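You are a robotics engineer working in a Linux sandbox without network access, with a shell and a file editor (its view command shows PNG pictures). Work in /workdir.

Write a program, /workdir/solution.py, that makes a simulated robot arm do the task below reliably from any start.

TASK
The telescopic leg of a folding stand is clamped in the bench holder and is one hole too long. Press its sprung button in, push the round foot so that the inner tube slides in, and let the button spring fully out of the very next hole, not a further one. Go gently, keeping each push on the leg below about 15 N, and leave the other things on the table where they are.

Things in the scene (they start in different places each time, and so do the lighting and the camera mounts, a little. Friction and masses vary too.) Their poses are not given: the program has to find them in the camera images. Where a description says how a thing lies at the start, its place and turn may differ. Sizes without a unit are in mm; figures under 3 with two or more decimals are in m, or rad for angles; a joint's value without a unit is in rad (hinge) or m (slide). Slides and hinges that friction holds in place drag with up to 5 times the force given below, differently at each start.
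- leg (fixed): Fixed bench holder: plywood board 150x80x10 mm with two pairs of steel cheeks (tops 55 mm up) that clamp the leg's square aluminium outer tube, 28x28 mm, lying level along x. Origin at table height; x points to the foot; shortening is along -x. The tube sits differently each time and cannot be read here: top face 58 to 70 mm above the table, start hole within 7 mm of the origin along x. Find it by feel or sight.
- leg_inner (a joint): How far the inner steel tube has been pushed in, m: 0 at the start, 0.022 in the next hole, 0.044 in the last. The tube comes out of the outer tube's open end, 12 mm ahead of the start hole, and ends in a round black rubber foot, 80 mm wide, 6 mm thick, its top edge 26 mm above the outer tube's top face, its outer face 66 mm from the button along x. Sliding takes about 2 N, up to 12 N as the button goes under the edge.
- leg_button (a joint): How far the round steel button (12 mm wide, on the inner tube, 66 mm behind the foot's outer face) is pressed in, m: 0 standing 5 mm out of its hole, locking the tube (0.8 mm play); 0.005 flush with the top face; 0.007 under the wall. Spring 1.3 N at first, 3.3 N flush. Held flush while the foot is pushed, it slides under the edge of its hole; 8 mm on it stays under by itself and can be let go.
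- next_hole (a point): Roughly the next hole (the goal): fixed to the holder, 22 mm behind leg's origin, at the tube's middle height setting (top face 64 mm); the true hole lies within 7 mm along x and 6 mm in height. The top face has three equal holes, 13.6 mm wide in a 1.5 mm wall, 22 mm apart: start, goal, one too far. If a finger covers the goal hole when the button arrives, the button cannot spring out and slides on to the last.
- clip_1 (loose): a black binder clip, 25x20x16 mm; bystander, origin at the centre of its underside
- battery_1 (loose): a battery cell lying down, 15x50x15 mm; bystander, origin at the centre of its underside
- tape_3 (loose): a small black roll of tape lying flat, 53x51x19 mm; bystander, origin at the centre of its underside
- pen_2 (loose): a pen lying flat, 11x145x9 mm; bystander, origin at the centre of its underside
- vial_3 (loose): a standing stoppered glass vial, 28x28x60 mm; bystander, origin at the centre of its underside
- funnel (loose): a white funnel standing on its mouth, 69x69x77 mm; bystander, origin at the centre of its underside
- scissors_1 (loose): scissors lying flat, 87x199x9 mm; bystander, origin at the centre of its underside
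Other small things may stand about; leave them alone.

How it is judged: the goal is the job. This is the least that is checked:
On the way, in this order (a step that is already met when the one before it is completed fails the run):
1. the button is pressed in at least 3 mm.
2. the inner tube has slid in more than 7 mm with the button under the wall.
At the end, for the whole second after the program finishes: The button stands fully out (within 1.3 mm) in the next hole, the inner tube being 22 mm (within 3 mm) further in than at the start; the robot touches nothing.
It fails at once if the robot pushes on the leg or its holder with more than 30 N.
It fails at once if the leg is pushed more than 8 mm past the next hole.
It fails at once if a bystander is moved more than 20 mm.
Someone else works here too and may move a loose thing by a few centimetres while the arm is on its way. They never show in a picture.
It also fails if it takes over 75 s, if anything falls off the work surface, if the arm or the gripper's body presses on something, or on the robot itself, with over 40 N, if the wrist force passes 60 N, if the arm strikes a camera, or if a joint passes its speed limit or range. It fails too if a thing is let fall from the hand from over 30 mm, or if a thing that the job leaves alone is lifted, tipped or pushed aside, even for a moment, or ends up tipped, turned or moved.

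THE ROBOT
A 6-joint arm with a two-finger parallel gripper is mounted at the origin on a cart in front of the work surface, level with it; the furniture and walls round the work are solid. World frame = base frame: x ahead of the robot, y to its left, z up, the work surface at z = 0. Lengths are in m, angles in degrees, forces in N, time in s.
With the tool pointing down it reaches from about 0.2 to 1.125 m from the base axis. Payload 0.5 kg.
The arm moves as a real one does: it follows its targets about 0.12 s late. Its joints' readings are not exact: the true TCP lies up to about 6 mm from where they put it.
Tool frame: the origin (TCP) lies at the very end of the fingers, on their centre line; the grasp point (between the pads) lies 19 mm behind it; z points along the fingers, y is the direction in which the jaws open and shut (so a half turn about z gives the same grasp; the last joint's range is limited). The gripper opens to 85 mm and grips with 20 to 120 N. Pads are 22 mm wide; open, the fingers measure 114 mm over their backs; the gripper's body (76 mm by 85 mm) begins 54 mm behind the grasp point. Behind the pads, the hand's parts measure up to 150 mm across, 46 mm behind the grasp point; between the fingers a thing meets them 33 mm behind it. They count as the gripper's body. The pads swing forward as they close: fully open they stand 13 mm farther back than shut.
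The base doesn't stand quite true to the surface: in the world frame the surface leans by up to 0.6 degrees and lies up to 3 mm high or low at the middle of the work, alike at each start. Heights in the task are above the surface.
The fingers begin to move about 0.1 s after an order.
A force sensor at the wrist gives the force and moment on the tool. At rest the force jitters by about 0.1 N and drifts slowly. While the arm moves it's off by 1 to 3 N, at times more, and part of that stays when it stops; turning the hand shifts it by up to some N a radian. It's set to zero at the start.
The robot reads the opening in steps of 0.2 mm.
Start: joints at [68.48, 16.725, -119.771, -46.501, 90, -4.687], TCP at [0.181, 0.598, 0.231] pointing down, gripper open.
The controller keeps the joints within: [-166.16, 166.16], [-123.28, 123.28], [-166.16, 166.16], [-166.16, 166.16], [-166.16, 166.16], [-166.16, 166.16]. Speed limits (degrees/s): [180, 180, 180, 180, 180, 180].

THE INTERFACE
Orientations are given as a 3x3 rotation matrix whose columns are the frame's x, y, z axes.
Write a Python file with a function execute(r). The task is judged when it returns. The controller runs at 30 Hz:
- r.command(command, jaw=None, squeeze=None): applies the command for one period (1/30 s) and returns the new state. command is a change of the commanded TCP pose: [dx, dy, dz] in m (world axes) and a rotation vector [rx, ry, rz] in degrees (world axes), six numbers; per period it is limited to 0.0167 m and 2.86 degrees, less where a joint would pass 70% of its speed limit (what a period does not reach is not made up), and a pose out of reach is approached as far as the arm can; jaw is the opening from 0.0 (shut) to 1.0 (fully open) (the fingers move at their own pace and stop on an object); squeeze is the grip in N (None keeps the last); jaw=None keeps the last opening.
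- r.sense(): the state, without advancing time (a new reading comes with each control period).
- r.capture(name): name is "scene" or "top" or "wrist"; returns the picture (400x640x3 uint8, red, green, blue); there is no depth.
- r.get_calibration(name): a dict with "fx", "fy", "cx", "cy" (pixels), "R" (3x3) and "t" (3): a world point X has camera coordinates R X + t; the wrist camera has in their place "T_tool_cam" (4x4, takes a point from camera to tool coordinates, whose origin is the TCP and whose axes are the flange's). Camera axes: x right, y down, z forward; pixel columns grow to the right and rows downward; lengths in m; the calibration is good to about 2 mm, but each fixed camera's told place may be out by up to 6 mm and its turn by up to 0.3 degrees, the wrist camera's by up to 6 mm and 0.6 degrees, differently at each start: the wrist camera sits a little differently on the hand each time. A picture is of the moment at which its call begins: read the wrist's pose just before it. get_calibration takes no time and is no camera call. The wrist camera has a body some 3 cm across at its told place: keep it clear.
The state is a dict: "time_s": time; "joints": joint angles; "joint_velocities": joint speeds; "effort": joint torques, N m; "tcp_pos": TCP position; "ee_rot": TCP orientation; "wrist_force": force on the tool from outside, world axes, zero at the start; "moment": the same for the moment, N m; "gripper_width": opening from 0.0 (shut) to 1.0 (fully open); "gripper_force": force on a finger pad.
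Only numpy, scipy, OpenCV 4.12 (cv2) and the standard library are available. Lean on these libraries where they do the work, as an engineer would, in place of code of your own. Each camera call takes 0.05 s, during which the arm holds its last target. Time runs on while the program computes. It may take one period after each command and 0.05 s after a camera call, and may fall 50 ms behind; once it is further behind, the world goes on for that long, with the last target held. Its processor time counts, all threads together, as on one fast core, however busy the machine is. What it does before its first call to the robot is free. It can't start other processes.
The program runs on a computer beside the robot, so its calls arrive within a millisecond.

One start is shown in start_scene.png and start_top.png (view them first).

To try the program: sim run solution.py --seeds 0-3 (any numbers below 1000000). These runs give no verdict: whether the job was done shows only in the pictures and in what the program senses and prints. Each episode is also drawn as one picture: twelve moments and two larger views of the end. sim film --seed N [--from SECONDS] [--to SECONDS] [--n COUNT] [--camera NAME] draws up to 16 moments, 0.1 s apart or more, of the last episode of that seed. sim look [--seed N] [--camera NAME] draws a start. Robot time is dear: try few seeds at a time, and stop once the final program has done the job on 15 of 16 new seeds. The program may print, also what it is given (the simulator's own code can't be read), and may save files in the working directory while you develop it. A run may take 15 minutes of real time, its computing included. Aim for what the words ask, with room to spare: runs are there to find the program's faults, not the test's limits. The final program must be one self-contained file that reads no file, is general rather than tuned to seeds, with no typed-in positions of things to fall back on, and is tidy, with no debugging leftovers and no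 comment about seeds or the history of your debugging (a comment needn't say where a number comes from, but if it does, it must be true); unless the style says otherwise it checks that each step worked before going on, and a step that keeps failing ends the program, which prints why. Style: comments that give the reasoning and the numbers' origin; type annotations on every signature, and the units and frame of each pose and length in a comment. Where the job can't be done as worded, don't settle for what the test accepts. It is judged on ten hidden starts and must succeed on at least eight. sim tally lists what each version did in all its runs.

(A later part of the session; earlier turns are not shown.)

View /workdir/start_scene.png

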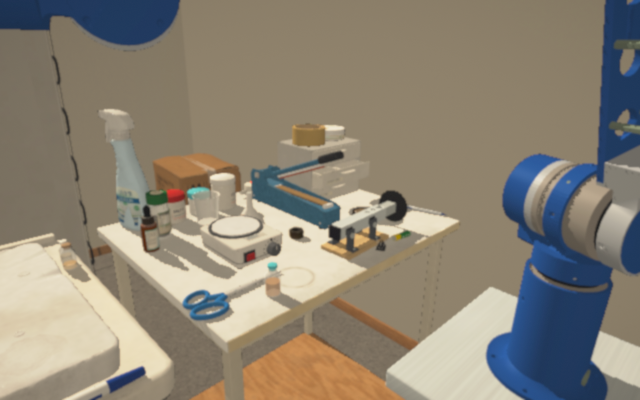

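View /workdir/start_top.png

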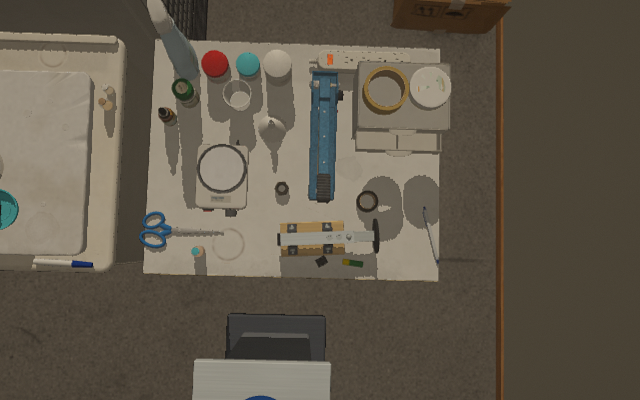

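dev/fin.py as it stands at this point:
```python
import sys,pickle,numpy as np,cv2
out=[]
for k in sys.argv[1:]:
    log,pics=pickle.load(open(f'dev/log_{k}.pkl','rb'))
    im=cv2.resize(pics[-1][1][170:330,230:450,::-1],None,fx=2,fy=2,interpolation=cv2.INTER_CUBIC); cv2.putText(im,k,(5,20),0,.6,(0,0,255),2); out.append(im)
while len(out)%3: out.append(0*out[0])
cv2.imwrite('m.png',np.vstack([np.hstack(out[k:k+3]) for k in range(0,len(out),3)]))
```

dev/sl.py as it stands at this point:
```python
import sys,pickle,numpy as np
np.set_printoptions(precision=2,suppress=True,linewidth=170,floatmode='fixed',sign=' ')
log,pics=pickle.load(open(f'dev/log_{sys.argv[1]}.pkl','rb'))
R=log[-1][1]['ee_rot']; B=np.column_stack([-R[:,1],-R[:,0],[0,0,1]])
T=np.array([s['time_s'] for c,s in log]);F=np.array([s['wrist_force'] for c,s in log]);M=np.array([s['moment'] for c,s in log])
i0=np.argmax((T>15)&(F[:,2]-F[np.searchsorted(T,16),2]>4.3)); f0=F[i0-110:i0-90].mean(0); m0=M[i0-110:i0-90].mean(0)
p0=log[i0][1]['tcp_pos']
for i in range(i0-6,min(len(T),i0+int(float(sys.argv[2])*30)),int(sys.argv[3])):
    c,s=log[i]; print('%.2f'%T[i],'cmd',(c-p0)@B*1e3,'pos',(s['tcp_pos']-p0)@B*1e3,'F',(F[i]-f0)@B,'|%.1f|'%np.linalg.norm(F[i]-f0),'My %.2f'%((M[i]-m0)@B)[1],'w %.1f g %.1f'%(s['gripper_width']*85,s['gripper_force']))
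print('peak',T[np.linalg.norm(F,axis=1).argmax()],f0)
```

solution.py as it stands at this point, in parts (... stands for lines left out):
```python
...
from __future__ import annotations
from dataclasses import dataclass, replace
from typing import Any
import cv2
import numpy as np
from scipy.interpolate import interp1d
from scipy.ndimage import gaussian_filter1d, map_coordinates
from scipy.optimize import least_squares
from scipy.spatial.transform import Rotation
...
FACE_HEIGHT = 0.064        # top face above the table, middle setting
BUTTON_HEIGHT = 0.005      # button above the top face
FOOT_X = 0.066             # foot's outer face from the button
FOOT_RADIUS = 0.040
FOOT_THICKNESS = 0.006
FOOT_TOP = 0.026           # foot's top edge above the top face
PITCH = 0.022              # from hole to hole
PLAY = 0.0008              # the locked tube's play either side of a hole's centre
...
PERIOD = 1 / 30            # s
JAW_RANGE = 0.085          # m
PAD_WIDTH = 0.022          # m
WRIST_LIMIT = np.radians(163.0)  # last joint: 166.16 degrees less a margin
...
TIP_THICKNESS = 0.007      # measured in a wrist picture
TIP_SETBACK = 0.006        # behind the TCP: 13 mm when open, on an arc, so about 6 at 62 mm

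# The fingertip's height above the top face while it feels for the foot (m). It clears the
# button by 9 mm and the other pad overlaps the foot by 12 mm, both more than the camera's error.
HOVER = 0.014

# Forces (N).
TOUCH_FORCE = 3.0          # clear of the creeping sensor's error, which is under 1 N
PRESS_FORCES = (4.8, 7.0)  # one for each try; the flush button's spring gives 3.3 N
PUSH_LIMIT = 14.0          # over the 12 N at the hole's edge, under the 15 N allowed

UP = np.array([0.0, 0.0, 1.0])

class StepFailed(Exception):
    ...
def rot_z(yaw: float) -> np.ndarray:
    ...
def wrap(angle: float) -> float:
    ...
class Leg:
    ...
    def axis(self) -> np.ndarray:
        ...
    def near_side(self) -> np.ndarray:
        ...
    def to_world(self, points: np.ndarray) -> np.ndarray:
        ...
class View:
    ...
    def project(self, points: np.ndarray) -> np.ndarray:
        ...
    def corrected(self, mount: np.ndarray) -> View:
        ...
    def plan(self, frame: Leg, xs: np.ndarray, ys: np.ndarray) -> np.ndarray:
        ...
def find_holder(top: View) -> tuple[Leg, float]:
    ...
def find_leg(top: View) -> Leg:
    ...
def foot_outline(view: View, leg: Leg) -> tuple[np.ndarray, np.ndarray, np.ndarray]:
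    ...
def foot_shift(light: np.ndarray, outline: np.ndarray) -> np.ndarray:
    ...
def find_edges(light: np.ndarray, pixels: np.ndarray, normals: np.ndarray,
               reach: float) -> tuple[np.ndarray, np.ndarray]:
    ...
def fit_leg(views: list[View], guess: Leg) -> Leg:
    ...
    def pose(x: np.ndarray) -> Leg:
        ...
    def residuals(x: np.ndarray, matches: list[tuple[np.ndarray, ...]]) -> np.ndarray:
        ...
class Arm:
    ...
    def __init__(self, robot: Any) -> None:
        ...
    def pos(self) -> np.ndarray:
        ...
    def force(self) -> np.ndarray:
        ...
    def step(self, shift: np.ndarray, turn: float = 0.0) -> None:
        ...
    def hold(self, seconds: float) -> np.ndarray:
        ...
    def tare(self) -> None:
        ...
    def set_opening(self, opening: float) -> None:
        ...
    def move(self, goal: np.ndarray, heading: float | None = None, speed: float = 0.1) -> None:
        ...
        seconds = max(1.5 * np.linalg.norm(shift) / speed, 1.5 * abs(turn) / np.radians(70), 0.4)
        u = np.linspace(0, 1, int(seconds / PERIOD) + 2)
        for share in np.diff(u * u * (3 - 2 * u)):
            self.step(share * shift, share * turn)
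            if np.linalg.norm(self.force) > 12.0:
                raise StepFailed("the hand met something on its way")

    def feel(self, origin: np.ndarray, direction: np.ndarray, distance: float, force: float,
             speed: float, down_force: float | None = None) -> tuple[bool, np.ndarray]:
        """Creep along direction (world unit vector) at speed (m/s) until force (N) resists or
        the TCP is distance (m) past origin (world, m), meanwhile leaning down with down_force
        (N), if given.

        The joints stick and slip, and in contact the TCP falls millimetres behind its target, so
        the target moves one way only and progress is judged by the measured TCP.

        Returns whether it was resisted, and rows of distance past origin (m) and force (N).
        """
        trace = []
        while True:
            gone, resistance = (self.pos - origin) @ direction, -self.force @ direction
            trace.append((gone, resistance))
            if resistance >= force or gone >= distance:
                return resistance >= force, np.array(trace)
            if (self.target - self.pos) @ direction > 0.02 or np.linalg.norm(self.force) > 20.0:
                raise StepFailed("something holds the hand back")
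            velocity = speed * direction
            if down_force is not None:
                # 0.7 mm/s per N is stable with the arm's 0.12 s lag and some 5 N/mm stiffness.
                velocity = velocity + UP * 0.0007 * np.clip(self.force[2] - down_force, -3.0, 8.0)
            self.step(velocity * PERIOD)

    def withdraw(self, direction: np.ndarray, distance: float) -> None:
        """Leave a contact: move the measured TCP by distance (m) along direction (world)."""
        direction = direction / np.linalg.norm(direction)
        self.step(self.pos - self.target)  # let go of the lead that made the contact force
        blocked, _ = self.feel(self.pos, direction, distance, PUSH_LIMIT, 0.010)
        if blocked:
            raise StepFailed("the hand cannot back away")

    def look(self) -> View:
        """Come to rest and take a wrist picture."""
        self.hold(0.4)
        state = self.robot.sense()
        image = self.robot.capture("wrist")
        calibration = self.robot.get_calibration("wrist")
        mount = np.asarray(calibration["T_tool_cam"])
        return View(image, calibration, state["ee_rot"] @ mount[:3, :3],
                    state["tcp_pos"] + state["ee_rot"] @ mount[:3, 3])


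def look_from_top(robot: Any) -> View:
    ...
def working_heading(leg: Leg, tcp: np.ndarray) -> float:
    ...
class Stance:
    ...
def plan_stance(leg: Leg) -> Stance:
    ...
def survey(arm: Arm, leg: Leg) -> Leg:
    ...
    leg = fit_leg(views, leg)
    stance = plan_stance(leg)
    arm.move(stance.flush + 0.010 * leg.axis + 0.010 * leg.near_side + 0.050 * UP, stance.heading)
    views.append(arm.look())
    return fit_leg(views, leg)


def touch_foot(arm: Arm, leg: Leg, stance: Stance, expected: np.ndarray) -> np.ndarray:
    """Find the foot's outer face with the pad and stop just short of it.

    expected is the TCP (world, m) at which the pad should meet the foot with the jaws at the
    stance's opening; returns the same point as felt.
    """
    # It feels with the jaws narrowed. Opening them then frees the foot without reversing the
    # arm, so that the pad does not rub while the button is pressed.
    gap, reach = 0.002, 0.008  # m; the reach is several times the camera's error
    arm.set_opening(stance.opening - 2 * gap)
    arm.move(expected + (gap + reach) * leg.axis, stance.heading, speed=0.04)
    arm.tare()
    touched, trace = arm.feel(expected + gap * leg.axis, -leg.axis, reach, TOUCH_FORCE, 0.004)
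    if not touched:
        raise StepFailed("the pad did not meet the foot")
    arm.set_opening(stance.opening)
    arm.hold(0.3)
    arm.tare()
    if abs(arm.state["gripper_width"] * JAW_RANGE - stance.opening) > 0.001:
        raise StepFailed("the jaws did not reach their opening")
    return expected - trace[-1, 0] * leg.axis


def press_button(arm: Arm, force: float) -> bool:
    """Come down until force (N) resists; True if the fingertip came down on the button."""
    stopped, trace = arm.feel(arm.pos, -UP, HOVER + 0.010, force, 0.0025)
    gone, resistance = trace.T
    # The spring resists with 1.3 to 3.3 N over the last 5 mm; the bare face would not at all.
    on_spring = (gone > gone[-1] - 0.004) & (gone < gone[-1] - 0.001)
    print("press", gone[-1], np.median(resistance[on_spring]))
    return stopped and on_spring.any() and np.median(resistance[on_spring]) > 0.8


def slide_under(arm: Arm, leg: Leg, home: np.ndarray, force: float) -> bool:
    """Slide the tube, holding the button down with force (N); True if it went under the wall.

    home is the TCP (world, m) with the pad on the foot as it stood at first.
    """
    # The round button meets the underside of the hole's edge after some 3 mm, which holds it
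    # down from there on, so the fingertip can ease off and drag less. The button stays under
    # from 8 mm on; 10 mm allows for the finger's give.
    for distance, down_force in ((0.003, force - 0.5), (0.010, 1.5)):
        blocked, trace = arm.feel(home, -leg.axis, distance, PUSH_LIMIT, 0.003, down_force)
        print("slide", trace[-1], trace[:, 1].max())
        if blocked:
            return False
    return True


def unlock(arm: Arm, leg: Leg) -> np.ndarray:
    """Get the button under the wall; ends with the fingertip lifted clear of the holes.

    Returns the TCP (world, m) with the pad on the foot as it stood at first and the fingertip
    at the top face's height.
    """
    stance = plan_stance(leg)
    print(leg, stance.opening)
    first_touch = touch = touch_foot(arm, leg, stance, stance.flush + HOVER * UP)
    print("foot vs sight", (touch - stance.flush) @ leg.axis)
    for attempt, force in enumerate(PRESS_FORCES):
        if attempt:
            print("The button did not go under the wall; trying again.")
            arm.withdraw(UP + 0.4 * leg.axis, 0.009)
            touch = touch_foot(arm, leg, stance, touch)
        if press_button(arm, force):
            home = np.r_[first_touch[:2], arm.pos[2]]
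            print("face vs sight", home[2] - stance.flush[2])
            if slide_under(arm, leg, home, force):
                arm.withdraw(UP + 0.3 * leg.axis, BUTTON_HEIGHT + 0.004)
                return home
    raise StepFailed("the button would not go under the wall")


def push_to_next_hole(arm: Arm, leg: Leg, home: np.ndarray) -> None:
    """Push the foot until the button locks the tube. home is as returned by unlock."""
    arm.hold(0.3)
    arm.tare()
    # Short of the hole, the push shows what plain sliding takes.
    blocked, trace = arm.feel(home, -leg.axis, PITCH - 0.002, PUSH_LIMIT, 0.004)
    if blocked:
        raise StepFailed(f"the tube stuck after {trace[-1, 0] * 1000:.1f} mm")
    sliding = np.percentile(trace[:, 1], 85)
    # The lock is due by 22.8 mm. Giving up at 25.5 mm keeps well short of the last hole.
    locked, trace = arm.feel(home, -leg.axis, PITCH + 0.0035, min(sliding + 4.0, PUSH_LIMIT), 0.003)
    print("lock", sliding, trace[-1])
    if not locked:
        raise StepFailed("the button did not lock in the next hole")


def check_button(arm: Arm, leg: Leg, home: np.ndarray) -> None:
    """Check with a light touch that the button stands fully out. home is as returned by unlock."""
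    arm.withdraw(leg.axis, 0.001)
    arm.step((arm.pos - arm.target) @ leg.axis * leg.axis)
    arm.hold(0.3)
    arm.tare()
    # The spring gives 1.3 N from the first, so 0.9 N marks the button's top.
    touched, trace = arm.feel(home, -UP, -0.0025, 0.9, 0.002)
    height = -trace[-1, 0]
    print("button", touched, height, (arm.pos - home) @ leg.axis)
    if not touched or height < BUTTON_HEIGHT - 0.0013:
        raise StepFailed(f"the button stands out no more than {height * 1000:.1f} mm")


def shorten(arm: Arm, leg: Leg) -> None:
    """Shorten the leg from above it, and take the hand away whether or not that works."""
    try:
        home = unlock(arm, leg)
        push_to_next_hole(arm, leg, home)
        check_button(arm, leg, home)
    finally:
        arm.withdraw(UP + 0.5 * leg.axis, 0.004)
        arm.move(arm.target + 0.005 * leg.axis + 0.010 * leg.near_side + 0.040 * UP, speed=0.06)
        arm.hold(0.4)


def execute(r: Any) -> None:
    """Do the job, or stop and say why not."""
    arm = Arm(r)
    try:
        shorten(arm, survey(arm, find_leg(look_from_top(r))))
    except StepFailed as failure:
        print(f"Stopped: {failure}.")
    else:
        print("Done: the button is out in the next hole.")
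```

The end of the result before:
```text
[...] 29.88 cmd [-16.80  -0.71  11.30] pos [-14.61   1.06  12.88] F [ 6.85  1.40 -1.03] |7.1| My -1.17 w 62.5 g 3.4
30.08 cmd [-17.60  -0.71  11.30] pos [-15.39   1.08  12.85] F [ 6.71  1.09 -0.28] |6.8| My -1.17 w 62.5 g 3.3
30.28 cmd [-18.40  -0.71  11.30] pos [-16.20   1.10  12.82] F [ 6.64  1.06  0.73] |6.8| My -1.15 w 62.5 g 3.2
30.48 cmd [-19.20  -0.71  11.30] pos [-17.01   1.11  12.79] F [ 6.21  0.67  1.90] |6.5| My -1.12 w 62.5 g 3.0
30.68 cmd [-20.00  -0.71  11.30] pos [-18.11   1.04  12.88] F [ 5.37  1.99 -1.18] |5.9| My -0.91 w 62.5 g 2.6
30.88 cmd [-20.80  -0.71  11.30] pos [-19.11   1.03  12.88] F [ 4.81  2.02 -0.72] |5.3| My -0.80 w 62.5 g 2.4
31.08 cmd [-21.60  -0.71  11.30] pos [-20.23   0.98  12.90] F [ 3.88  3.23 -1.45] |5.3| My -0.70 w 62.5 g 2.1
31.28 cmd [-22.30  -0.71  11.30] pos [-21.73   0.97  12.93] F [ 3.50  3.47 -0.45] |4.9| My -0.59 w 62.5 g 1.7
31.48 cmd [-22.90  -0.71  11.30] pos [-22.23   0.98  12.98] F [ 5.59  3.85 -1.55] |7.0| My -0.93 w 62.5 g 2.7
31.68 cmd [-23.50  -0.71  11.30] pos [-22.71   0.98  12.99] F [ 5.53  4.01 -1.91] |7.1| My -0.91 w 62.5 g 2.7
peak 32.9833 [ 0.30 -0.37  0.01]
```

```bash
cd /workdir; python3 - <<'E'
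s=open('solution.py').read()
a=s.index("# Forces (N)."); b=s.index("UP = np")
s=s[:a]+'''# Opening the jaws by twice this takes the pad off the foot at once (m), whereas the arm needs a
# second to reverse its sticky joints.
GAP = 0.002

# Forces (N).
TOUCH_FORCE = 3.0           # clear of the creeping sensor's error, which is under 1 N
PRESS_FORCES = (4.6, 6.5)   # one for each try; the flush button's spring gives 3.3 N
EASY_PUSH = 11.0            # leaves room for the fingertip's load within the 15 N asked for
PUSH_LIMIT = 18.0           # the stiffest tube's 10 N drag plus some 7 N at the hole's edge

'''+s[b:]
a=s.index("    def feel(self"); b=s.index("    def look(self")
s=s[:a]+'''    def feel(self, origin: np.ndarray, direction: np.ndarray, distance: float, force: float,
             speed: float, down_force: float | None = None) -> tuple[bool, np.ndarray]:
        """Creep along direction (world unit vector) at speed (m/s) until force (N) resists or
        the TCP is distance (m) past origin (world, m). Given a down_force (N), it leans down with
        that and yields to all other force across its path.

        The joints stick and slip, and in contact the TCP falls millimetres behind its target, so
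        the target moves one way only and progress is judged by the measured TCP.

        Returns whether it was resisted, and rows of distance past origin (m) and force (N).
        """
        trace = []
        while True:
            gone, resistance = (self.pos - origin) @ direction, -self.force @ direction
            trace.append((gone, resistance))
            if resistance >= force or gone >= distance:
                return resistance >= force, np.array(trace)
            if (self.target - self.pos) @ direction > 0.02 or np.linalg.norm(self.force) > 22.0:
                raise StepFailed("something holds the hand back")
            velocity = speed * direction
            if down_force is not None:
                # The first 0.5 N may be noise. 1.2 mm/s per N is stable with the arm's 0.12 s lag
                # and some 5 N/mm of stiffness.
                excess = self.force + resistance * direction - down_force * UP
                excess -= excess.clip(-0.5, 0.5)
                velocity = velocity + 0.0012 * excess.clip(-6.0, 6.0)
            self.step(velocity * PERIOD)

    def let_go(self, opening: float) -> None:
        """End a push: bring the target back to the TCP and open the jaws to opening (m)."""
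        self.set_opening(opening)
        self.step(self.pos - self.target)
        self.hold(0.3)

'''+s[b:]
a=s.index("def touch_foot(")
s=s[:a]+'''def touch_foot(arm: Arm, leg: Leg, stance: Stance, expected: np.ndarray) -> np.ndarray:
    """Find the foot's outer face with the pad and stop just short of it.

    expected is the TCP (world, m) at which the pad should meet the foot with the jaws at the
    stance's opening; returns the same point as felt.
    """
    reach = 0.007  # m, several times the camera's error
    arm.move(expected + (GAP + reach) * leg.axis, stance.heading, speed=0.04)
    arm.set_opening(stance.opening - 2 * GAP)
    arm.tare()
    arm.target = arm.pos  # the pose read at the start was a millimetre off the true target
    touched, trace = arm.feel(expected + GAP * leg.axis, -leg.axis, reach, TOUCH_FORCE, 0.004)
    if not touched:
        raise StepFailed("the pad did not meet the foot")
    arm.set_opening(stance.opening)
    arm.hold(0.3)
    arm.tare()
    if abs(arm.state["gripper_width"] * JAW_RANGE - stance.opening) > 0.001:
        raise StepFailed("the jaws did not reach their opening")
    return expected - trace[-1, 0] * leg.axis


def press_button(arm: Arm, force: float) -> bool:
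    """Come down until force (N) resists; True if the button's spring was felt on the way."""
    stopped, trace = arm.feel(arm.pos, -UP, HOVER + 0.010, force, 0.0025)
    if not stopped:
        raise StepFailed("the fingertip did not meet the leg")
    # The spring resists with 1.3 to 3.3 N over the last 5 mm; the bare face would not at all.
    gone, resistance = trace.T
    on_spring = (gone > gone[-1] - 0.004) & (gone < gone[-1] - 0.001)
    print("press", gone[-1], np.median(resistance[on_spring]))
    return bool(on_spring.any() and np.median(resistance[on_spring]) > 0.8)


def slide_under_edge(arm: Arm, leg: Leg, home: np.ndarray, force: float) -> None:
    """Push the foot, holding the button flush with force (N), until the wall holds it down.

    home is the TCP (world, m) with the pad on the foot as it stood at first and the fingertip
    on the top face.
    """
    # The flush, round button meets the underside of the hole's edge after 2.8 mm, and the
    # loaded finger gives up to 1 mm.
    blocked, trace = arm.feel(home, -leg.axis, 0.0038, PUSH_LIMIT, 0.0025, force - 0.3)
    print("slide", trace[-1], trace[:, 1].max())
    # From here the fingertip only adds drag. An easy tube could still spring back, so it goes on
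    # past the 8 mm where the button stays under; a stiff one is held by its own friction.
    if not blocked:
        blocked, trace = arm.feel(home, -leg.axis, 0.009, EASY_PUSH, 0.003, 0.5)
        print("slide", trace[-1], trace[:, 1].max())


def lift_fingertip(arm: Arm, leg: Leg, stance: Stance, home: np.ndarray) -> None:
    """Let go and lift the fingertip 4 mm above the button's full height, so that it cannot cover
    the next hole; ends with the jaws narrowed, short of the foot. home as in slide_under_edge."""
    arm.let_go(stance.opening + 2 * GAP)
    gone = (arm.pos - home) @ leg.axis
    arm.move(home + (gone + 3 * GAP) * leg.axis + (BUTTON_HEIGHT + 0.004) * UP, speed=0.02)
    arm.hold(0.4)
    arm.set_opening(stance.opening - 2 * GAP)
    arm.tare()


def push_to_next_hole(arm: Arm, leg: Leg, home: np.ndarray) -> bool:
    """Push the foot with the narrowed jaws until the button locks the tube in the next hole.

    Returns False if the button did not pass the first hole's edge. home as in slide_under_edge.
    """
    origin = home + GAP * leg.axis
    blocked, trace = arm.feel(origin, -leg.axis, PITCH - 0.002, PUSH_LIMIT, 0.0035, 0.0)
    print("push", trace[-1], trace[:, 1].max())
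    gone, resistance = trace.T
    if blocked and gone[-1] < 0.008:
        return False
    if blocked:
        raise StepFailed(f"the tube stuck after {gone[-1] * 1000:.0f} mm")
    # Between the holes the push shows what plain sliding takes; the lock resists more. It is
    # due by 22.8 mm plus the finger's give, and giving up at 25.5 mm is well short of the last.
    sliding = np.percentile(resistance[gone > 0.011], 80)
    locked, trace = arm.feel(origin, -leg.axis, PITCH + 0.0035, sliding + 3.0, 0.0025, 0.0)
    print("lock", sliding, trace[-1])
    if not locked:
        raise StepFailed("the button did not lock in the next hole")
    return True


def check_button(arm: Arm, stance: Stance, home: np.ndarray) -> None:
    """Check with a light touch that the button stands fully out. home as in slide_under_edge."""
    arm.let_go(stance.opening)
    arm.tare()
    # The spring gives 1.3 N from the first, so 0.9 N marks the button's top.
    touched, trace = arm.feel(home, -UP, -BUTTON_HEIGHT / 2, 0.9, 0.002)
    height = -trace[-1, 0]
    print("button", touched, height)
    if not touched or height < BUTTON_HEIGHT - 0.0013:
        raise StepFailed(f"the button stands out no more than {height * 1000:.1f} mm")


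def shorten(arm: Arm, leg: Leg, stance: Stance) -> None:
    """Shorten the leg by one hole, starting with the hand above it."""
    arm.set_opening(stance.opening)
    first_touch = touch = touch_foot(arm, leg, stance, stance.flush + HOVER * UP)
    print(leg, stance.opening, "foot vs sight", (touch - stance.flush) @ leg.axis)
    for attempt, force in enumerate(PRESS_FORCES):
        if attempt:
            print("The button did not go under the wall; trying again.")
            arm.let_go(stance.opening + 2 * GAP)
            touch = touch_foot(arm, leg, stance, touch)
        # With the tube past its play, the hole's edge is already holding the button partly down.
        wedged = (first_touch - touch) @ leg.axis > 2 * PLAY
        if not press_button(arm, force) and not wedged:
            continue
        home = np.r_[first_touch[:2], arm.pos[2]]
        print("face vs sight", home[2] - stance.flush[2])
        slide_under_edge(arm, leg, home, force)
        lift_fingertip(arm, leg, stance, home)
        if push_to_next_hole(arm, leg, home):
            check_button(arm, stance, home)
            return
    raise StepFailed("the button would not go under the wall")


def leave(arm: Arm, leg: Leg, stance: Stance) -> None:
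    """Take the hand off the leg and up, clear of the foot."""
    arm.let_go(stance.opening + 2 * GAP)
    arm.move(arm.target + 0.004 * leg.axis + 0.008 * leg.near_side + 0.040 * UP, speed=0.05)
    arm.hold(0.4)


def execute(r: Any) -> None:
    """Do the job with the robot r, or stop and say why not."""
    arm = Arm(r)
    try:
        leg = survey(arm, find_leg(look_from_top(r)))
        stance = plan_stance(leg)
        try:
            shorten(arm, leg, stance)
        finally:
            leave(arm, leg, stance)
    except StepFailed as failure:
        print(f"Stopped: {failure}.")
    else:
        print("Done: the button is out in the next hole.")
'''
open('solution.py','w').write(s)
E
cat > dev/go.sh <<'E'
cd /workdir; cat solution.py dev/wrap.py > dev/run.py; sim run dev/run.py --seeds $1 > dev/out.txt; grep -v drawn dev/out.txt | cut -c1-170;  python3 dev/fin.py $(awk '/ log /{print $2}' dev/out.txt)
E
bash dev/go.sh 21,28; python3 dev/sl.py 117213 19 6; python3 dev/sl.py 99716 17 6
```

View /workdir/m.png

```text
seed 21: ran (42.28 s, 1.35 s of it while the program computed)
  peaks (forces smoothed over 0.04 s; joint_speed as a share of its limit): {'wrist_N': 15.65, 'joint_speed': 0.4}
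  printed:
    foot fit: agreement 0.92, x [-3.8, -8.7, -5.4, 24.2, -0.7, 0.5, 0.2, 1.9, -4.9, -0.9, 655.5]
    foot fit: agreement 0.90, x [-0.0, -0.1, 0.6, -3.1, -0.0, 0.7, 0.2, 1.7, -7.3, 0.9, 691.0]
    Leg(origin=array([ 0.45005005, -0.12438343,  0.0591969 ]), yaw=np.float64(4.977838834362848)) 0.0625 foot vs sight -0.00010445182389614492
    press 0.014287719611107565 2.406889619848698
    face vs sight 0.0008149020798545181
    slide [3.81075933e-03 1.54622632e+01] 15.462263182481658
    slide [3.81075933e-03 1.54622632e+01] 15.462263182481658
    push [0.02008048 5.41688246] 11.989607966544634
    lock 8.587906435126774 [ 0.0233214  11.74797281]
    button True 0.010074187012674811
    Done: the button is out in the next hole.
    log 117213
seed 28: ran (40.37 s, 0.9 s of it while the program computed)
  peaks (forces smoothed over 0.04 s; joint_speed as a share of its limit): {'wrist_N': 18.67, 'joint_speed': 0.4}
  printed:
    foot fit: agreement 0.96, x [-0.3, -10.4, -8.1, -18.1, 0.9, 0.7, 0.2, -3.9, 1.0, 0.5, 612.7]
    foot fit: agreement 0.96, x [-0.0, -0.2, 0.6, -4.6, 1.5, 0.9, 0.3, -4.1, -1.2, 3.5, 664.3]
    Leg(origin=array([ 0.45313074, -0.11013613,  0.05652761]), yaw=np.float64(4.445339327048596)) 0.06483859200246268 foot vs sight -0.0006649233432946361
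    press 0.01224946191974266 2.1915958362497876
    face vs sight 0.00304114657828064
    slide [3.59966107e-03 1.80775525e+01] 18.077552451777752
    push [0.02028812 4.18979725] 11.509077563972632
    lock 7.598743746972292 [ 0.02341277 10.62476377]
    button True 0.005005502320143546
    Done: the button is out in the next hole.
    log 99716
2 run
20.85 cmd [ 0.53 -0.51 -1.06] pos [-0.00 -0.01  0.43] F [-0.66 -0.22  2.95] |3.0| My 0.26 w 62.5 g 1.5
21.05 cmd [ 0.53 -0.51 -1.56] pos [ 0.00  0.00  0.00] F [-0.78 -0.23  4.64] |4.7| My 0.31 w 62.5 g 2.3
21.25 cmd [ 0.03 -0.51 -1.36] pos [-0.00 -0.00 -0.01] F [-0.63 -0.27  5.51] |5.5| My 0.33 w 62.5 g 2.7
21.45 cmd [-0.47 -0.51 -1.18] pos [-0.02 -0.02  0.00] F [-0.28  0.26  5.22] |5.2| My 0.25 w 62.5 g 2.6
21.65 cmd [-0.97 -0.51 -1.07] pos [-0.04 -0.07  0.01] F [ 0.41  0.62  5.14] |5.2| My 0.11 w 62.5 g 2.5
21.85 cmd [-1.46 -0.46 -0.95] pos [-0.06 -0.12  0.00] F [ 1.01  0.97  5.23] |5.4| My -0.01 w 62.5 g 2.6
22.05 cmd [-1.92 -0.33 -0.79] pos [-0.06 -0.16 -0.00] F [ 1.27  1.18  5.38] |5.6| My -0.03 w 62.5 g 2.7
22.25 cmd [-2.39 -0.21 -0.58] pos [-0.10 -0.16  0.01] F [ 2.10  0.82  5.77] |6.2| My -0.18 w 62.5 g 2.9
22.45 cmd [-2.88 -0.18 -0.25] pos [-0.13 -0.14  0.02] F [ 3.07  0.22  6.25] |7.0| My -0.34 w 62.5 g 3.2
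22.65 cmd [-3.38 -0.18  0.17] pos [-0.16 -0.13  0.03] F [ 3.78 -0.30  6.68] |7.7| My -0.44 w 62.5 g 3.3
22.85 cmd [-3.88 -0.19  0.66] pos [-0.21 -0.16  0.04] F [ 4.87  0.11  6.99] |8.5| My -0.70 w 62.5 g 3.5
23.05 cmd [-4.38 -0.19  1.25] pos [-0.26 -0.15  0.04] F [ 5.57 -0.56  7.46] |9.3| My -0.77 w 62.5 g 3.7
23.25 cmd [-4.90 -0.24  1.95] pos [-0.33 -0.18  0.05] F [ 6.35 -0.40  7.89] |10.1| My -0.94 w 62.5 g 4.0
23.45 cmd [-5.38 -0.17  2.26] pos [-1.03 -0.34  0.21] F [ 7.32  1.08  2.15] |7.7| My -1.15 w 62.5 g 3.6
23.65 cmd [-5.87 -0.14  1.96] pos [-1.16 -0.30  0.20] F [ 7.40  0.01  2.51] |7.8| My -1.15 w 62.5 g 3.8
23.85 cmd [-6.37 -0.13  1.75] pos [-1.44 -0.31  0.18] F [ 8.15  0.40  3.73] |9.0| My -1.29 w 62.5 g 4.2
24.05 cmd [-6.87 -0.13  1.75] pos [-1.56 -0.32  0.17] F [ 9.17  0.28  4.03] |10.0| My -1.42 w 62.5 g 4.7
24.25 cmd [-7.37 -0.13  1.75] pos [-1.68 -0.32  0.16] F [ 9.93  0.20  4.52] |10.9| My -1.51 w 62.5 g 5.2
24.45 cmd [-7.87 -0.13  1.80] pos [-1.82 -0.31  0.16] F [10.75 -0.00  4.96] |11.8| My -1.63 w 62.5 g 5.7
24.65 cmd [-8.37 -0.13  1.86] pos [-1.97 -0.32  0.17] F [ 11.25   0.07   4.69] |12.2| My -1.68 w 62.5 g 6.0
24.85 cmd [-8.87 -0.13  1.88] pos [-2.32 -0.30  0.17] F [11.77 -0.25  5.00] |12.8| My -1.75 w 62.5 g 6.3
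25.05 cmd [-9.37 -0.13  1.99] pos [-2.53 -0.30  0.18] F [12.44 -0.20  4.81] |13.3| My -1.84 w 62.5 g 6.7
25.25 cmd [-9.87 -0.13  2.01] pos [-2.65 -0.30  0.19] F [12.96 -0.26  4.75] |13.8| My -1.88 w 62.5 g 7.1
25.45 cmd [-10.37  -0.15   2.10] pos [-3.00 -0.29  0.19] F [13.62 -0.60  5.21] |14.6| My -1.97 w 62.5 g 7.4
25.65 cmd [-10.88  -0.17   2.18] pos [-3.07 -0.29  0.20] F [14.97 -0.57  4.58] |15.7| My -2.14 w 62.5 g 7.8
25.85 cmd [-11.37  -0.15   2.06] pos [-3.97 -0.36  0.26] F [ 12.45   1.33   1.97] |12.7| My -1.78 w 62.5 g 6.8
26.05 cmd [-11.86  -0.10   1.80] pos [-4.41 -0.33  0.27] F [ 13.97   0.30   2.24] |14.2| My -1.98 w 62.5 g 7.3
26.25 cmd [-12.36  -0.10   1.29] pos [-4.72 -0.31  0.30] F [ 14.80   0.44   0.47] |14.8| My -2.11 w 62.5 g 7.4
26.45 cmd [-4.30 -0.85 -0.85] pos [-5.03 -0.31  0.37] F [15.73  0.90 -2.85] |16.0| My -2.22 w 62.5 g 7.2
26.65 cmd [-4.30 -0.85 -0.85] pos [-6.45 -0.89 -0.24] F [ 0.01  0.02 -0.28] |0.3| My 0.03 w 66.6 g 0.0
26.85 cmd [-4.09 -0.86 -0.41] pos [-6.91 -0.97 -0.50] F [-0.17  0.13  0.07] |0.2| My 0.00 w 66.6 g 0.0
27.05 cmd [-2.74 -0.93  2.31] pos [-6.93 -2.09 -1.21] F [-0.41  1.43  2.25] |2.7| My 0.15 w 66.6 g 1.2
27.25 cmd [-1.05 -1.01  5.73] pos [-4.60 -2.25  2.06] F [-0.06  0.50 -0.17] |0.5| My -0.00 w 66.6 g 0.0
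27.45 cmd [-0.05 -1.06  7.75] pos [-1.71 -0.98  7.21] F [-0.04 -0.25 -0.14] |0.3| My 0.00 w 66.6 g 0.0
27.65 cmd [-0.03 -1.06  7.80] pos [-0.80 -0.64  8.95] F [ 0.12 -0.39 -0.34] |0.5| My 0.01 w 66.6 g 0.0
27.85 cmd [-0.03 -1.06  7.80] pos [-0.73 -0.62  9.00] F [-0.01 -0.26 -0.24] |0.4| My 0.01 w 66.6 g 0.0
28.05 cmd [-0.03 -1.06  7.80] pos [-0.67 -0.59  9.01] F [ 0.11 -0.37 -0.36] |0.5| My 0.01 w 59.2 g 0.0
28.25 cmd [-0.03 -1.06  7.80] pos [-0.67 -0.59  9.02] F [ 0.15 -0.25 -0.28] |0.4| My 0.01 w 58.4 g 0.0
28.45 cmd [-0.14 -1.06  7.80] pos [-0.67 -0.58  9.02] F [ 0.08 -0.22 -0.30] |0.4| My 0.01 w 58.4 g 0.0
28.65 cmd [-0.84 -1.06  7.80] pos [-0.67 -0.58  9.02] F [ 0.08 -0.28 -0.32] |0.4| My 0.00 w 58.4 g 0.0
28.85 cmd [-1.54 -1.06  7.80] pos [-0.67 -0.58  9.02] F [ 0.17 -0.18 -0.34] |0.4| My 0.01 w 58.4 g 0.0
29.05 cmd [-2.24 -1.06  7.80] pos [-0.67 -0.59  9.01] F [ 0.09 -0.13 -0.23] |0.3| My 0.01 w 58.4 g 0.0
29.25 cmd [-2.94 -1.06  7.80] pos [-1.15 -0.03  9.15] F [ 0.27 -0.20  0.22] |0.4| My 0.01 w 58.4 g 0.0
29.45 cmd [-3.64 -1.06  7.80] pos [-3.02 -0.23  9.05] F [ 1.79  0.46 -1.91] |2.7| My -0.23 w 58.4 g 0.9
29.65 cmd [-4.33 -0.99  7.10] pos [-3.13 -0.26  9.30] F [ 6.34  0.98 -6.39] |9.1| My -0.85 w 58.4 g 3.0
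29.85 cmd [-5.00 -0.88  5.69] pos [-3.12 -0.21  9.60] F [ 6.94  0.04 -7.21] |10.0| My -1.00 w 58.4 g 3.5
30.05 cmd [-5.70 -0.88  4.25] pos [-3.10 -0.09 10.02] F [ 8.02 -0.76 -7.95] |11.3| My -1.12 w 58.4 g 3.9
30.25 cmd [-6.42 -0.95  2.81] pos [-3.01  0.07 10.15] F [ 7.90 -2.10 -5.27] |9.7| My -1.19 w 58.4 g 3.9
30.45 cmd [-7.20 -1.40  2.28] pos [-2.94  0.15  9.96] F [ 8.12 -3.03 -1.70] |8.8| My -1.34 w 58.4 g 4.0
30.65 cmd [-7.98 -1.82  1.96] pos [-2.99  0.14  9.97] F [ 9.55 -2.26 -2.54] |10.1| My -1.56 w 58.4 g 4.7
30.85 cmd [-8.76 -2.12  1.56] pos [-3.07  0.15  9.91] F [10.66 -2.05 -2.20] |11.1| My -1.75 w 58.4 g 5.2
31.05 cmd [-9.54 -2.39  1.26] pos [-3.15  0.17  9.87] F [11.88 -1.88 -1.91] |12.2| My -1.95 w 58.4 g 5.8
31.25 cmd [-10.30  -2.62   1.03] pos [-3.54  0.18  9.82] F [11.32 -1.67 -1.22] |11.5| My -1.89 w 58.4 g 5.6
31.45 cmd [-11.04  -2.78   1.01] pos [-4.49  0.15  9.78] F [10.26 -1.47 -0.23] |10.4| My -1.75 w 58.4 g 5.1
31.65 cmd [-11.77  -2.89   1.05] pos [-5.43  0.14  9.73] F [ 9.37 -1.21  0.81] |9.5| My -1.62 w 58.4 g 4.6
31.85 cmd [-12.50  -2.99   1.39] pos [-6.25  0.14  9.68] F [ 9.19 -1.21  2.82] |9.7| My -1.58 w 58.4 g 4.4
32.05 cmd [-13.24  -3.15   2.19] pos [-6.92  0.15  9.62] F [ 8.75 -1.76  4.61] |10.0| My -1.64 w 58.4 g 4.4
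32.25 cmd [-14.00  -3.36   3.48] pos [-7.51  0.16  9.55] F [ 8.66 -1.65  6.83] |11.2| My -1.68 w 58.4 g 4.3
32.45 cmd [-14.75  -3.56   4.88] pos [-8.25  0.07  9.67] F [ 9.15 -0.17  4.31] |10.1| My -1.63 w 58.4 g 4.4
32.65 cmd [-15.41  -3.38   5.30] pos [-9.50 -0.05  9.84] F [ 8.70  2.07  0.57] |9.0| My -1.48 w 58.4 g 4.2
32.85 cmd [-16.04  -3.12   5.50] pos [-10.35  -0.03   9.84] F [ 8.68  0.98  1.08] |8.8| My -1.50 w 58.4 g 4.3
33.05 cmd [-16.70  -2.97   5.68] pos [-11.13  -0.02   9.88] F [ 8.81  1.13  0.42] |8.9| My -1.49 w 58.4 g 4.2
33.25 cmd [-17.37  -2.85   5.75] pos [-11.88  -0.02   9.90] F [ 8.64  0.88  0.16] |8.7| My -1.51 w 58.4 g 4.4
33.45 cmd [-18.05  -2.77   5.80] pos [-12.61  -0.01   9.90] F [ 8.58  0.39  0.69] |8.6| My -1.49 w 58.4 g 4.3
33.65 cmd [-18.73  -2.72   5.91] pos [-13.41  -0.03   9.92] F [ 8.57  0.82  0.37] |8.6| My -1.47 w 58.4 g 4.2
33.85 cmd [-19.40  -2.61   5.95] pos [-14.22  -0.02   9.92] F [ 8.04  0.57  0.68] |8.1| My -1.43 w 58.4 g 4.1
34.05 cmd [-20.09  -2.57   6.07] pos [-15.06  -0.03   9.93] F [ 7.58  0.71  0.55] |7.6| My -1.36 w 58.4 g 3.9
34.25 cmd [-20.77  -2.48   6.16] pos [-15.97  -0.04   9.94] F [ 7.35  0.77  0.64] |7.4| My -1.24 w 58.4 g 3.5
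34.45 cmd [-21.45  -2.41   6.26] pos [-16.95  -0.04   9.95] F [ 6.93  0.76  0.91] |7.0| My -1.18 w 58.4 g 3.3
34.65 cmd [-22.13  -2.34   6.45] pos [-18.05  -0.04   9.99] F [ 6.15  0.81  0.64] |6.2| My -1.04 w 58.4 g 3.0
34.85 cmd [-22.80  -2.23   6.58] pos [-19.02  -0.04  10.01] F [ 5.49  0.48  0.96] |5.6| My -0.96 w 58.4 g 2.7
35.05 cmd [-23.32  -2.20   6.75] pos [-19.98  -0.04  10.06] F [ 5.62  0.44  0.29] |5.6| My -0.93 w 58.4 g 2.7
35.25 cmd [-23.82  -2.18   6.75] pos [-20.23  -0.01  10.09] F [ 7.02  0.34 -0.21] |7.0| My -1.16 w 58.4 g 3.4
35.45 cmd [-24.32  -2.18   6.75] pos [-20.51  -0.01  10.09] F [ 7.40  0.28 -0.13] |7.4| My -1.24 w 58.4 g 3.6
35.65 cmd [-24.82  -2.17   6.75] pos [-20.98  -0.01  10.09] F [ 7.34  0.37  0.24] |7.4| My -1.25 w 58.4 g 3.6
35.85 cmd [-25.31  -2.15   6.78] pos [-21.49  -0.01  10.10] F [ 7.51  0.43  0.27] |7.5| My -1.25 w 58.4 g 3.6
36.05 cmd [-25.81  -2.14   6.82] pos [-22.00  -0.01  10.10] F [ 7.59  0.15  0.39] |7.6| My -1.29 w 58.4 g 3.7
36.25 cmd [-26.31  -2.14   6.82] pos [-22.19   0.02  10.12] F [ 9.09  0.16 -0.05] |9.1| My -1.54 w 58.4 g 4.4
36.45 cmd [-26.81  -2.14   6.82] pos [-22.31   0.04  10.14] F [10.11 -0.24 -0.27] |10.1| My -1.74 w 58.4 g 5.1
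36.65 cmd [-27.31  -2.14   6.82] pos [-22.39   0.05  10.15] F [10.97 -0.11 -0.74] |11.0| My -1.91 w 58.4 g 5.6
36.85 cmd [-21.76  -0.50   8.95] pos [-22.49   0.03  10.27] F [12.05  0.50 -4.61] |12.9| My -1.94 w 58.4 g 6.0
37.05 cmd [-21.76  -0.50   8.95] pos [-24.46  -0.58  10.13] F [ 4.64  2.67 -3.64] |6.5| My -0.66 w 62.5 g 2.2
37.25 cmd [-21.76  -0.50   8.95] pos [-24.46  -0.59  10.13] F [ 4.78  2.61 -3.21] |6.3| My -0.68 w 62.5 g 2.3
37.45 cmd [-21.76  -0.50   8.95] pos [-24.47  -0.59  10.13] F [ 4.76  2.56 -3.23] |6.3| My -0.69 w 62.5 g 2.3
37.65 cmd [-21.76  -0.50   8.88] pos [-24.46  -0.59  10.13] F [ 4.72  2.61 -3.28] |6.3| My -0.68 w 62.5 g 2.3
37.85 cmd [-21.76  -0.50   8.48] pos [-24.46  -0.59  10.13] F [ 4.85  2.54 -3.26] |6.4| My -0.68 w 62.5 g 2.3
38.05 cmd [-21.76  -0.50   8.08] pos [-24.47  -0.59  10.13] F [ 4.83  2.54 -3.25] |6.4| My -0.68 w 62.5 g 2.3
38.25 cmd [-21.76  -0.50   7.68] pos [-24.47  -0.59  10.13] F [ 4.86  2.53 -3.24] |6.4| My -0.68 w 62.5 g 2.3
38.45 cmd [-21.76  -0.50   7.28] pos [-24.46  -0.59  10.13] F [ 4.83  2.60 -3.27] |6.4| My -0.68 w 62.5 g 2.3
38.65 cmd [-21.76  -0.50   6.88] pos [-24.46  -0.58  10.16] F [ 4.45  2.05 -4.06] |6.4| My -0.58 w 62.5 g 2.1
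38.85 cmd [-21.76  -0.50   6.48] pos [-24.47  -0.50  10.18] F [ 4.64 -0.00 -4.01] |6.1| My -0.62 w 62.5 g 2.2
39.05 cmd [-23.68  -0.84   8.77] pos [-24.63   0.31   9.83] F [-0.06  0.12 -0.06] |0.1| My 0.02 w 66.4 g 0.0
39.25 cmd [-23.68  -0.84   8.77] pos [-25.01  -0.19   9.39] F [ 0.34  0.22  0.13] |0.4| My 0.01 w 66.6 g 0.0
39.45 cmd [-23.40  -1.40  11.58] pos [-25.54  -0.85   8.81] F [-0.20 -0.31 -0.05] |0.4| My 0.00 w 66.6 g 0.0
39.65 cmd [-22.69  -2.82  18.66] pos [-24.93  -2.22  13.28] F [ 0.81  0.38  0.63] |1.1| My 0.00 w 66.6 g 0.0
39.85 cmd [-21.76  -4.68  27.96] pos [-23.10  -3.08  23.34] F [-0.00 -0.03 -0.04] |0.1| My 0.01 w 66.6 g 0.0
peak 26.45 [-0.23  0.01  0.08]
20.07 cmd [ 0.82 -0.32 -1.04] pos [-0.01 -0.04  0.46] F [-2.24 -0.66  2.38] |3.3| My 0.50 w 64.8 g 1.5
20.27 cmd [ 0.82 -0.32 -1.54] pos [ 0.00  0.00  0.00] F [-2.32 -1.22  4.41] |5.1| My 0.62 w 64.8 g 2.5
20.47 cmd [ 0.35 -0.37 -1.38] pos [-0.00 -0.02 -0.01] F [-2.27 -0.68  4.97] |5.5| My 0.61 w 64.8 g 2.8
20.67 cmd [-0.14 -0.35 -1.21] pos [-0.01 -0.03 -0.01] F [-2.14 -0.56  5.07] |5.5| My 0.60 w 64.8 g 2.8
20.87 cmd [-0.63 -0.31 -1.05] pos [-0.01 -0.03 -0.01] F [-2.07 -0.50  5.04] |5.5| My 0.59 w 64.8 g 2.8
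21.07 cmd [-1.13 -0.26 -0.83] pos [-0.01 -0.07 -0.02] F [-1.82 -0.63  5.40] |5.7| My 0.58 w 64.8 g 2.9
21.27 cmd [-1.61 -0.25 -0.55] pos [-0.02 -0.10 -0.02] F [-1.76 -0.66  5.68] |6.0| My 0.56 w 64.8 g 3.0
21.47 cmd [-2.10 -0.22 -0.24] pos [-0.02 -0.14 -0.03] F [-1.59 -0.84  5.89] |6.2| My 0.52 w 64.8 g 3.2
21.67 cmd [-2.59 -0.21  0.15] pos [-0.01 -0.17 -0.03] F [-1.58 -0.64  6.12] |6.4| My 0.56 w 64.8 g 3.3
21.87 cmd [-3.08 -0.20  0.64] pos [-0.04 -0.19 -0.03] F [-0.85 -0.94  6.83] |6.9| My 0.44 w 64.8 g 3.5
22.07 cmd [-3.56 -0.21  1.28] pos [-0.09 -0.20 -0.03] F [ 0.48 -0.86  8.35] |8.4| My 0.22 w 64.8 g 4.4
22.27 cmd [-4.05 -0.14  2.53] pos [-0.14 -0.30 -0.02] F [ 1.95  0.63  8.48] |8.7| My -0.04 w 64.8 g 4.4
22.47 cmd [-4.55  0.44  2.78] pos [-0.76 -0.93  0.17] F [ 4.87  4.08  1.04] |6.4| My -0.68 w 64.8 g 3.0
22.67 cmd [-4.96  1.66  1.83] pos [-1.43 -1.00  0.35] F [ 6.41  4.31 -1.06] |7.8| My -0.87 w 64.8 g 4.1
22.87 cmd [-5.38  2.80  0.79] pos [-2.14 -0.82  0.34] F [ 6.35  2.39 -0.92] |6.8| My -0.83 w 64.8 g 4.1
23.07 cmd [-5.88  3.46 -0.23] pos [-2.71 -0.68  0.34] F [ 5.95  1.31 -1.02] |6.2| My -0.78 w 64.8 g 4.1
23.27 cmd [-6.40  3.88 -1.28] pos [-3.31 -0.57  0.34] F [ 5.92  0.51 -0.86] |6.0| My -0.77 w 64.8 g 4.1
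23.47 cmd [-6.90  3.88 -1.47] pos [-3.46 -0.42  0.14] F [ 6.62 -4.17  6.85] |10.4| My -0.74 w 64.8 g 7.1
23.67 cmd [-7.40  3.35 -0.80] pos [-3.49 -0.42  0.15] F [ 7.56 -4.44  7.29] |11.4| My -0.84 w 64.8 g 7.7
23.87 cmd [-7.90  2.82 -0.05] pos [-3.51 -0.42  0.16] F [ 8.18 -4.55  7.60] |12.1| My -0.93 w 64.8 g 8.2
24.07 cmd [-8.40  2.29  0.76] pos [-3.54 -0.42  0.17] F [ 9.11 -4.81  7.86] |13.0| My -1.03 w 64.8 g 8.8
24.27 cmd [-8.90  1.71  1.65] pos [-3.56 -0.42  0.17] F [ 9.95 -5.05  8.20] |13.8| My -1.11 w 64.8 g 9.4
24.47 cmd [-9.40  1.18  2.50] pos [-3.60 -0.50  0.27] F [11.20 -2.06  2.58] |11.7| My -1.43 w 64.8 g 7.3
24.67 cmd [-9.92  1.43  1.94] pos [-4.09 -0.43  0.29] F [11.18 -0.62  0.70] |11.2| My -1.45 w 64.8 g 6.9
24.87 cmd [-10.43   1.63   1.34] pos [-4.25 -0.40  0.30] F [12.47 -0.83  1.34] |12.6| My -1.60 w 64.8 g 7.7
25.07 cmd [-10.94   1.81   0.95] pos [-4.28 -0.40  0.32] F [13.65 -1.59  2.27] |13.9| My -1.78 w 64.8 g 8.5
25.27 cmd [-11.43   1.89   0.79] pos [-4.31 -0.40  0.34] F [14.79 -2.17  3.09] |15.3| My -1.94 w 64.8 g 9.1
25.47 cmd [-11.93   1.96   0.77] pos [-4.34 -0.40  0.38] F [15.81 -2.81  3.49] |16.4| My -2.10 w 64.8 g 9.5
25.67 cmd [-12.42   2.03   0.77] pos [-4.37 -0.40  0.40] F [16.90 -3.41  4.56] |17.8| My -2.26 w 64.8 g 10.3
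25.87 cmd [-3.54 -0.63 -0.79] pos [-5.43 -0.78  0.27] F [-0.39 -0.33  0.05] |0.5| My 0.12 w 68.8 g 0.0
26.07 cmd [-3.54 -0.63 -0.79] pos [-5.12 -0.64  0.73] F [-0.64  0.05 -0.73] |1.0| My 0.13 w 68.9 g 0.0
26.27 cmd [-2.64 -0.62  0.66] pos [-5.20 -0.50  0.79] F [-0.51 -0.13 -0.85] |1.0| My 0.13 w 68.9 g 0.0
26.47 cmd [-0.68 -0.60  3.78] pos [-3.70 -2.13 -0.01] F [-0.50 -0.46 -0.86] |1.1| My 0.12 w 68.9 g 0.0
26.67 cmd [ 1.18 -0.59  6.76] pos [-1.51 -3.01  3.63] F [-0.77 -0.01 -0.69] |1.0| My 0.13 w 68.9 g 0.0
26.87 cmd [ 1.83 -0.58  7.80] pos [ 0.30 -2.15  7.66] F [-0.57 -0.32 -0.90] |1.1| My 0.12 w 68.9 g 0.0
27.07 cmd [ 1.83 -0.58  7.80] pos [ 0.92 -0.83  8.87] F [-0.80  0.04 -0.90] |1.2| My 0.12 w 68.9 g 0.0
27.27 cmd [ 1.83 -0.58  7.80] pos [ 1.02 -0.53  8.97] F [-0.49 -0.16 -0.58] |0.8| My 0.12 w 68.9 g 0.0
27.47 cmd [ 1.83 -0.58  7.80] pos [ 1.05 -0.43  9.00] F [-0.60 -0.16 -0.73] |1.0| My 0.12 w 60.8 g 0.0
27.67 cmd [ 1.83 -0.58  7.80] pos [ 1.07 -0.38  9.01] F [-0.63 -0.15 -0.50] |0.8| My 0.12 w 60.8 g 0.0
27.87 cmd [ 1.48 -0.53  7.80] pos [ 1.07 -0.38  9.01] F [-0.70 -0.12 -0.60] |0.9| My 0.12 w 60.8 g 0.0
28.07 cmd [ 0.79 -0.43  7.80] pos [ 1.07 -0.38  9.01] F [-0.55 -0.05 -0.69] |0.9| My 0.12 w 60.8 g 0.0
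28.27 cmd [ 0.10 -0.33  7.80] pos [ 1.07 -0.38  9.01] F [-0.70 -0.07 -0.67] |1.0| My 0.12 w 60.8 g 0.0
28.47 cmd [-0.60 -0.23  7.80] pos [ 0.41 -0.24  9.01] F [-0.75  0.13 -0.68] |1.0| My 0.11 w 60.8 g 0.0
28.67 cmd [-1.29 -0.12  7.80] pos [-1.20  0.07  9.01] F [-0.79 -0.12 -0.70] |1.1| My 0.12 w 60.8 g 0.0
28.87 cmd [-1.98 -0.02  7.80] pos [-2.14  0.27  9.02] F [ 1.75 -0.41 -0.68] |1.9| My -0.32 w 60.8 g 1.3
29.07 cmd [-2.67  0.08  7.80] pos [-2.25  0.29  9.03] F [ 3.98 -0.56 -1.24] |4.2| My -0.71 w 60.8 g 2.4
29.27 cmd [-3.37  0.20  7.71] pos [-2.34  0.31  9.03] F [ 6.24 -0.33 -1.92] |6.5| My -1.07 w 60.8 g 3.4
29.47 cmd [-4.07  0.42  7.45] pos [-2.40  0.31  9.03] F [ 7.94  0.14 -2.76] |8.4| My -1.34 w 60.8 g 4.3
29.67 cmd [-4.80  0.76  6.99] pos [-2.55  0.34  9.04] F [ 9.59  0.06 -3.42] |10.2| My -1.60 w 60.8 g 5.0
29.87 cmd [-5.52  1.12  6.35] pos [-2.70  0.42  9.05] F [10.91 -0.77 -4.62] |11.9| My -1.80 w 60.8 g 5.7
30.07 cmd [-6.23  1.33  5.56] pos [-3.52  0.55  9.04] F [ 9.33 -0.75 -4.10] |10.2| My -1.53 w 60.8 g 5.0
30.27 cmd [-6.92  1.45  4.62] pos [-4.50  0.78  9.11] F [ 8.22 -2.45 -5.96] |10.4| My -1.22 w 60.8 g 4.4
30.47 cmd [-7.60  1.26  3.44] pos [-5.23  1.13  8.91] F [ 6.71 -5.70 -2.57] |9.2| My -1.11 w 60.8 g 4.0
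30.67 cmd [-8.41  0.06  3.41] pos [-5.73  1.33  8.81] F [ 6.24 -7.52 -0.93] |9.8| My -1.07 w 60.8 g 3.9
30.87 cmd [-9.17 -0.86  3.09] pos [-6.35  1.23  8.96] F [ 6.69 -4.53 -4.61] |9.3| My -1.03 w 60.8 g 3.8
31.07 cmd [-9.87 -1.38  2.42] pos [-6.90  1.38  8.75] F [ 6.42 -5.06 -1.18] |8.3| My -1.09 w 60.8 g 3.7
31.27 cmd [-10.57  -1.94   2.37] pos [-7.47  1.40  8.78] F [ 6.69 -3.47 -1.95] |7.8| My -1.10 w 60.8 g 3.8
31.47 cmd [-11.23  -2.19   2.11] pos [-8.04  1.47  8.76] F [ 6.60 -3.33 -2.09] |7.7| My -1.11 w 60.8 g 3.8
31.67 cmd [-11.89  -2.40   1.98] pos [-8.62  1.55  8.73] F [ 6.87 -2.95 -1.39] |7.6| My -1.14 w 60.8 g 3.8
31.87 cmd [-12.56  -2.50   1.87] pos [-9.23  1.62  8.72] F [ 6.74 -2.62 -1.67] |7.4| My -1.12 w 60.8 g 3.7
32.07 cmd [-13.24  -2.55   1.80] pos [-9.87  1.72  8.70] F [ 6.56 -2.25 -1.25] |7.0| My -1.13 w 60.8 g 3.7
32.27 cmd [-13.92  -2.56   1.78] pos [-10.52   1.81   8.71] F [ 6.60 -2.21 -1.41] |7.1| My -1.13 w 60.8 g 3.7
32.47 cmd [-14.59  -2.57   1.73] pos [-11.19   1.90   8.71] F [ 6.79 -2.34 -1.50] |7.3| My -1.14 w 60.8 g 3.7
32.67 cmd [-15.28  -2.52   1.66] pos [-11.85   2.00   8.69] F [ 6.72 -2.15 -1.42] |7.2| My -1.15 w 60.8 g 3.7
32.87 cmd [-15.96  -2.50   1.62] pos [-12.54   2.10   8.68] F [ 6.90 -2.19 -1.06] |7.3| My -1.14 w 60.8 g 3.7
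33.07 cmd [-16.65  -2.43   1.61] pos [-13.25   2.20   8.68] F [ 6.45 -1.79 -1.16] |6.8| My -1.11 w 60.8 g 3.6
33.27 cmd [-17.34  -2.36   1.61] pos [-14.01   2.31   8.68] F [ 6.47 -1.87 -0.84] |6.8| My -1.05 w 60.8 g 3.5
33.47 cmd [-18.03  -2.28   1.61] pos [-14.79   2.41   8.68] F [ 6.09 -1.55 -1.04] |6.4| My -0.98 w 60.8 g 3.2
33.67 cmd [-18.72  -2.18   1.60] pos [-15.61   2.52   8.68] F [ 5.50 -1.64 -0.86] |5.8| My -0.90 w 60.8 g 3.0
33.87 cmd [-19.41  -2.10   1.60] pos [-16.46   2.64   8.68] F [ 4.63 -1.35 -1.17] |5.0| My -0.83 w 60.8 g 2.8
34.07 cmd [-20.10  -2.01   1.60] pos [-17.48   2.79   8.68] F [ 4.49 -1.37 -0.72] |4.8| My -0.71 w 60.8 g 2.4
34.27 cmd [-20.76  -1.92   1.91] pos [-19.11   2.89   7.95] F [ 3.73  0.51  3.66] |5.3| My -0.76 w 60.8 g 2.1
34.47 cmd [-21.29  -1.60   3.02] pos [-19.80   2.59   6.98] F [ 5.97  0.48  4.90] |7.7| My -1.20 w 60.8 g 3.2
34.67 cmd [-21.81  -1.22   4.27] pos [-20.37   2.54   6.86] F [ 6.04  1.54  4.89] |7.9| My -1.21 w 60.8 g 3.2
34.87 cmd [-22.28  -0.37   5.34] pos [-21.23   1.89   6.26] F [ 6.41  3.68  4.44] |8.6| My -1.21 w 60.8 g 3.4
35.07 cmd [-22.69   0.83   6.63] pos [-21.72   1.76   5.94] F [ 7.94  2.53  8.52] |11.9| My -1.54 w 60.8 g 4.6
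35.27 cmd [-23.13   1.85   7.82] pos [-22.00   1.67   6.25] F [ 10.12   3.43   1.94] |10.9| My -1.83 w 60.8 g 5.0
35.47 cmd [-21.25   1.48   5.09] pos [-22.09   1.72   6.28] F [ 10.71   2.23   1.35] |11.0| My -1.93 w 60.8 g 5.4
35.67 cmd [-21.25   1.48   5.09] pos [-23.68   1.90   6.28] F [-0.31 -0.56 -0.64] |0.9| My 0.06 w 64.8 g 0.2
35.87 cmd [-21.25   1.48   5.09] pos [-23.54   2.29   6.56] F [-0.62 -0.35 -0.60] |0.9| My 0.12 w 64.8 g 0.0
36.07 cmd [-21.25   1.48   5.09] pos [-23.19   2.33   6.64] F [-0.70 -0.12 -0.69] |1.0| My 0.12 w 64.8 g 0.0
36.27 cmd [-21.25   1.48   5.03] pos [-23.04   2.32   6.67] F [-0.36 -0.07 -0.55] |0.7| My 0.13 w 64.8 g 0.0
36.47 cmd [-21.25   1.48   4.63] pos [-23.11   1.83   6.60] F [-0.62 -0.13 -0.43] |0.8| My 0.13 w 64.8 g 0.0
36.67 cmd [-21.25   1.48   4.23] pos [-22.99   1.75   5.97] F [-0.35 -0.17 -0.35] |0.5| My 0.12 w 64.8 g 0.0
36.87 cmd [-21.25   1.48   3.83] pos [-22.34   1.57   5.20] F [-0.58 -0.04 -0.46] |0.7| My 0.13 w 64.8 g 0.0
37.07 cmd [-21.40   1.37   3.76] pos [-22.23   1.62   4.91] F [-1.58 -0.57  0.89] |1.9| My 0.34 w 64.8 g 0.7
peak 25.7333 [-0.03 -0.47  0.61]
```

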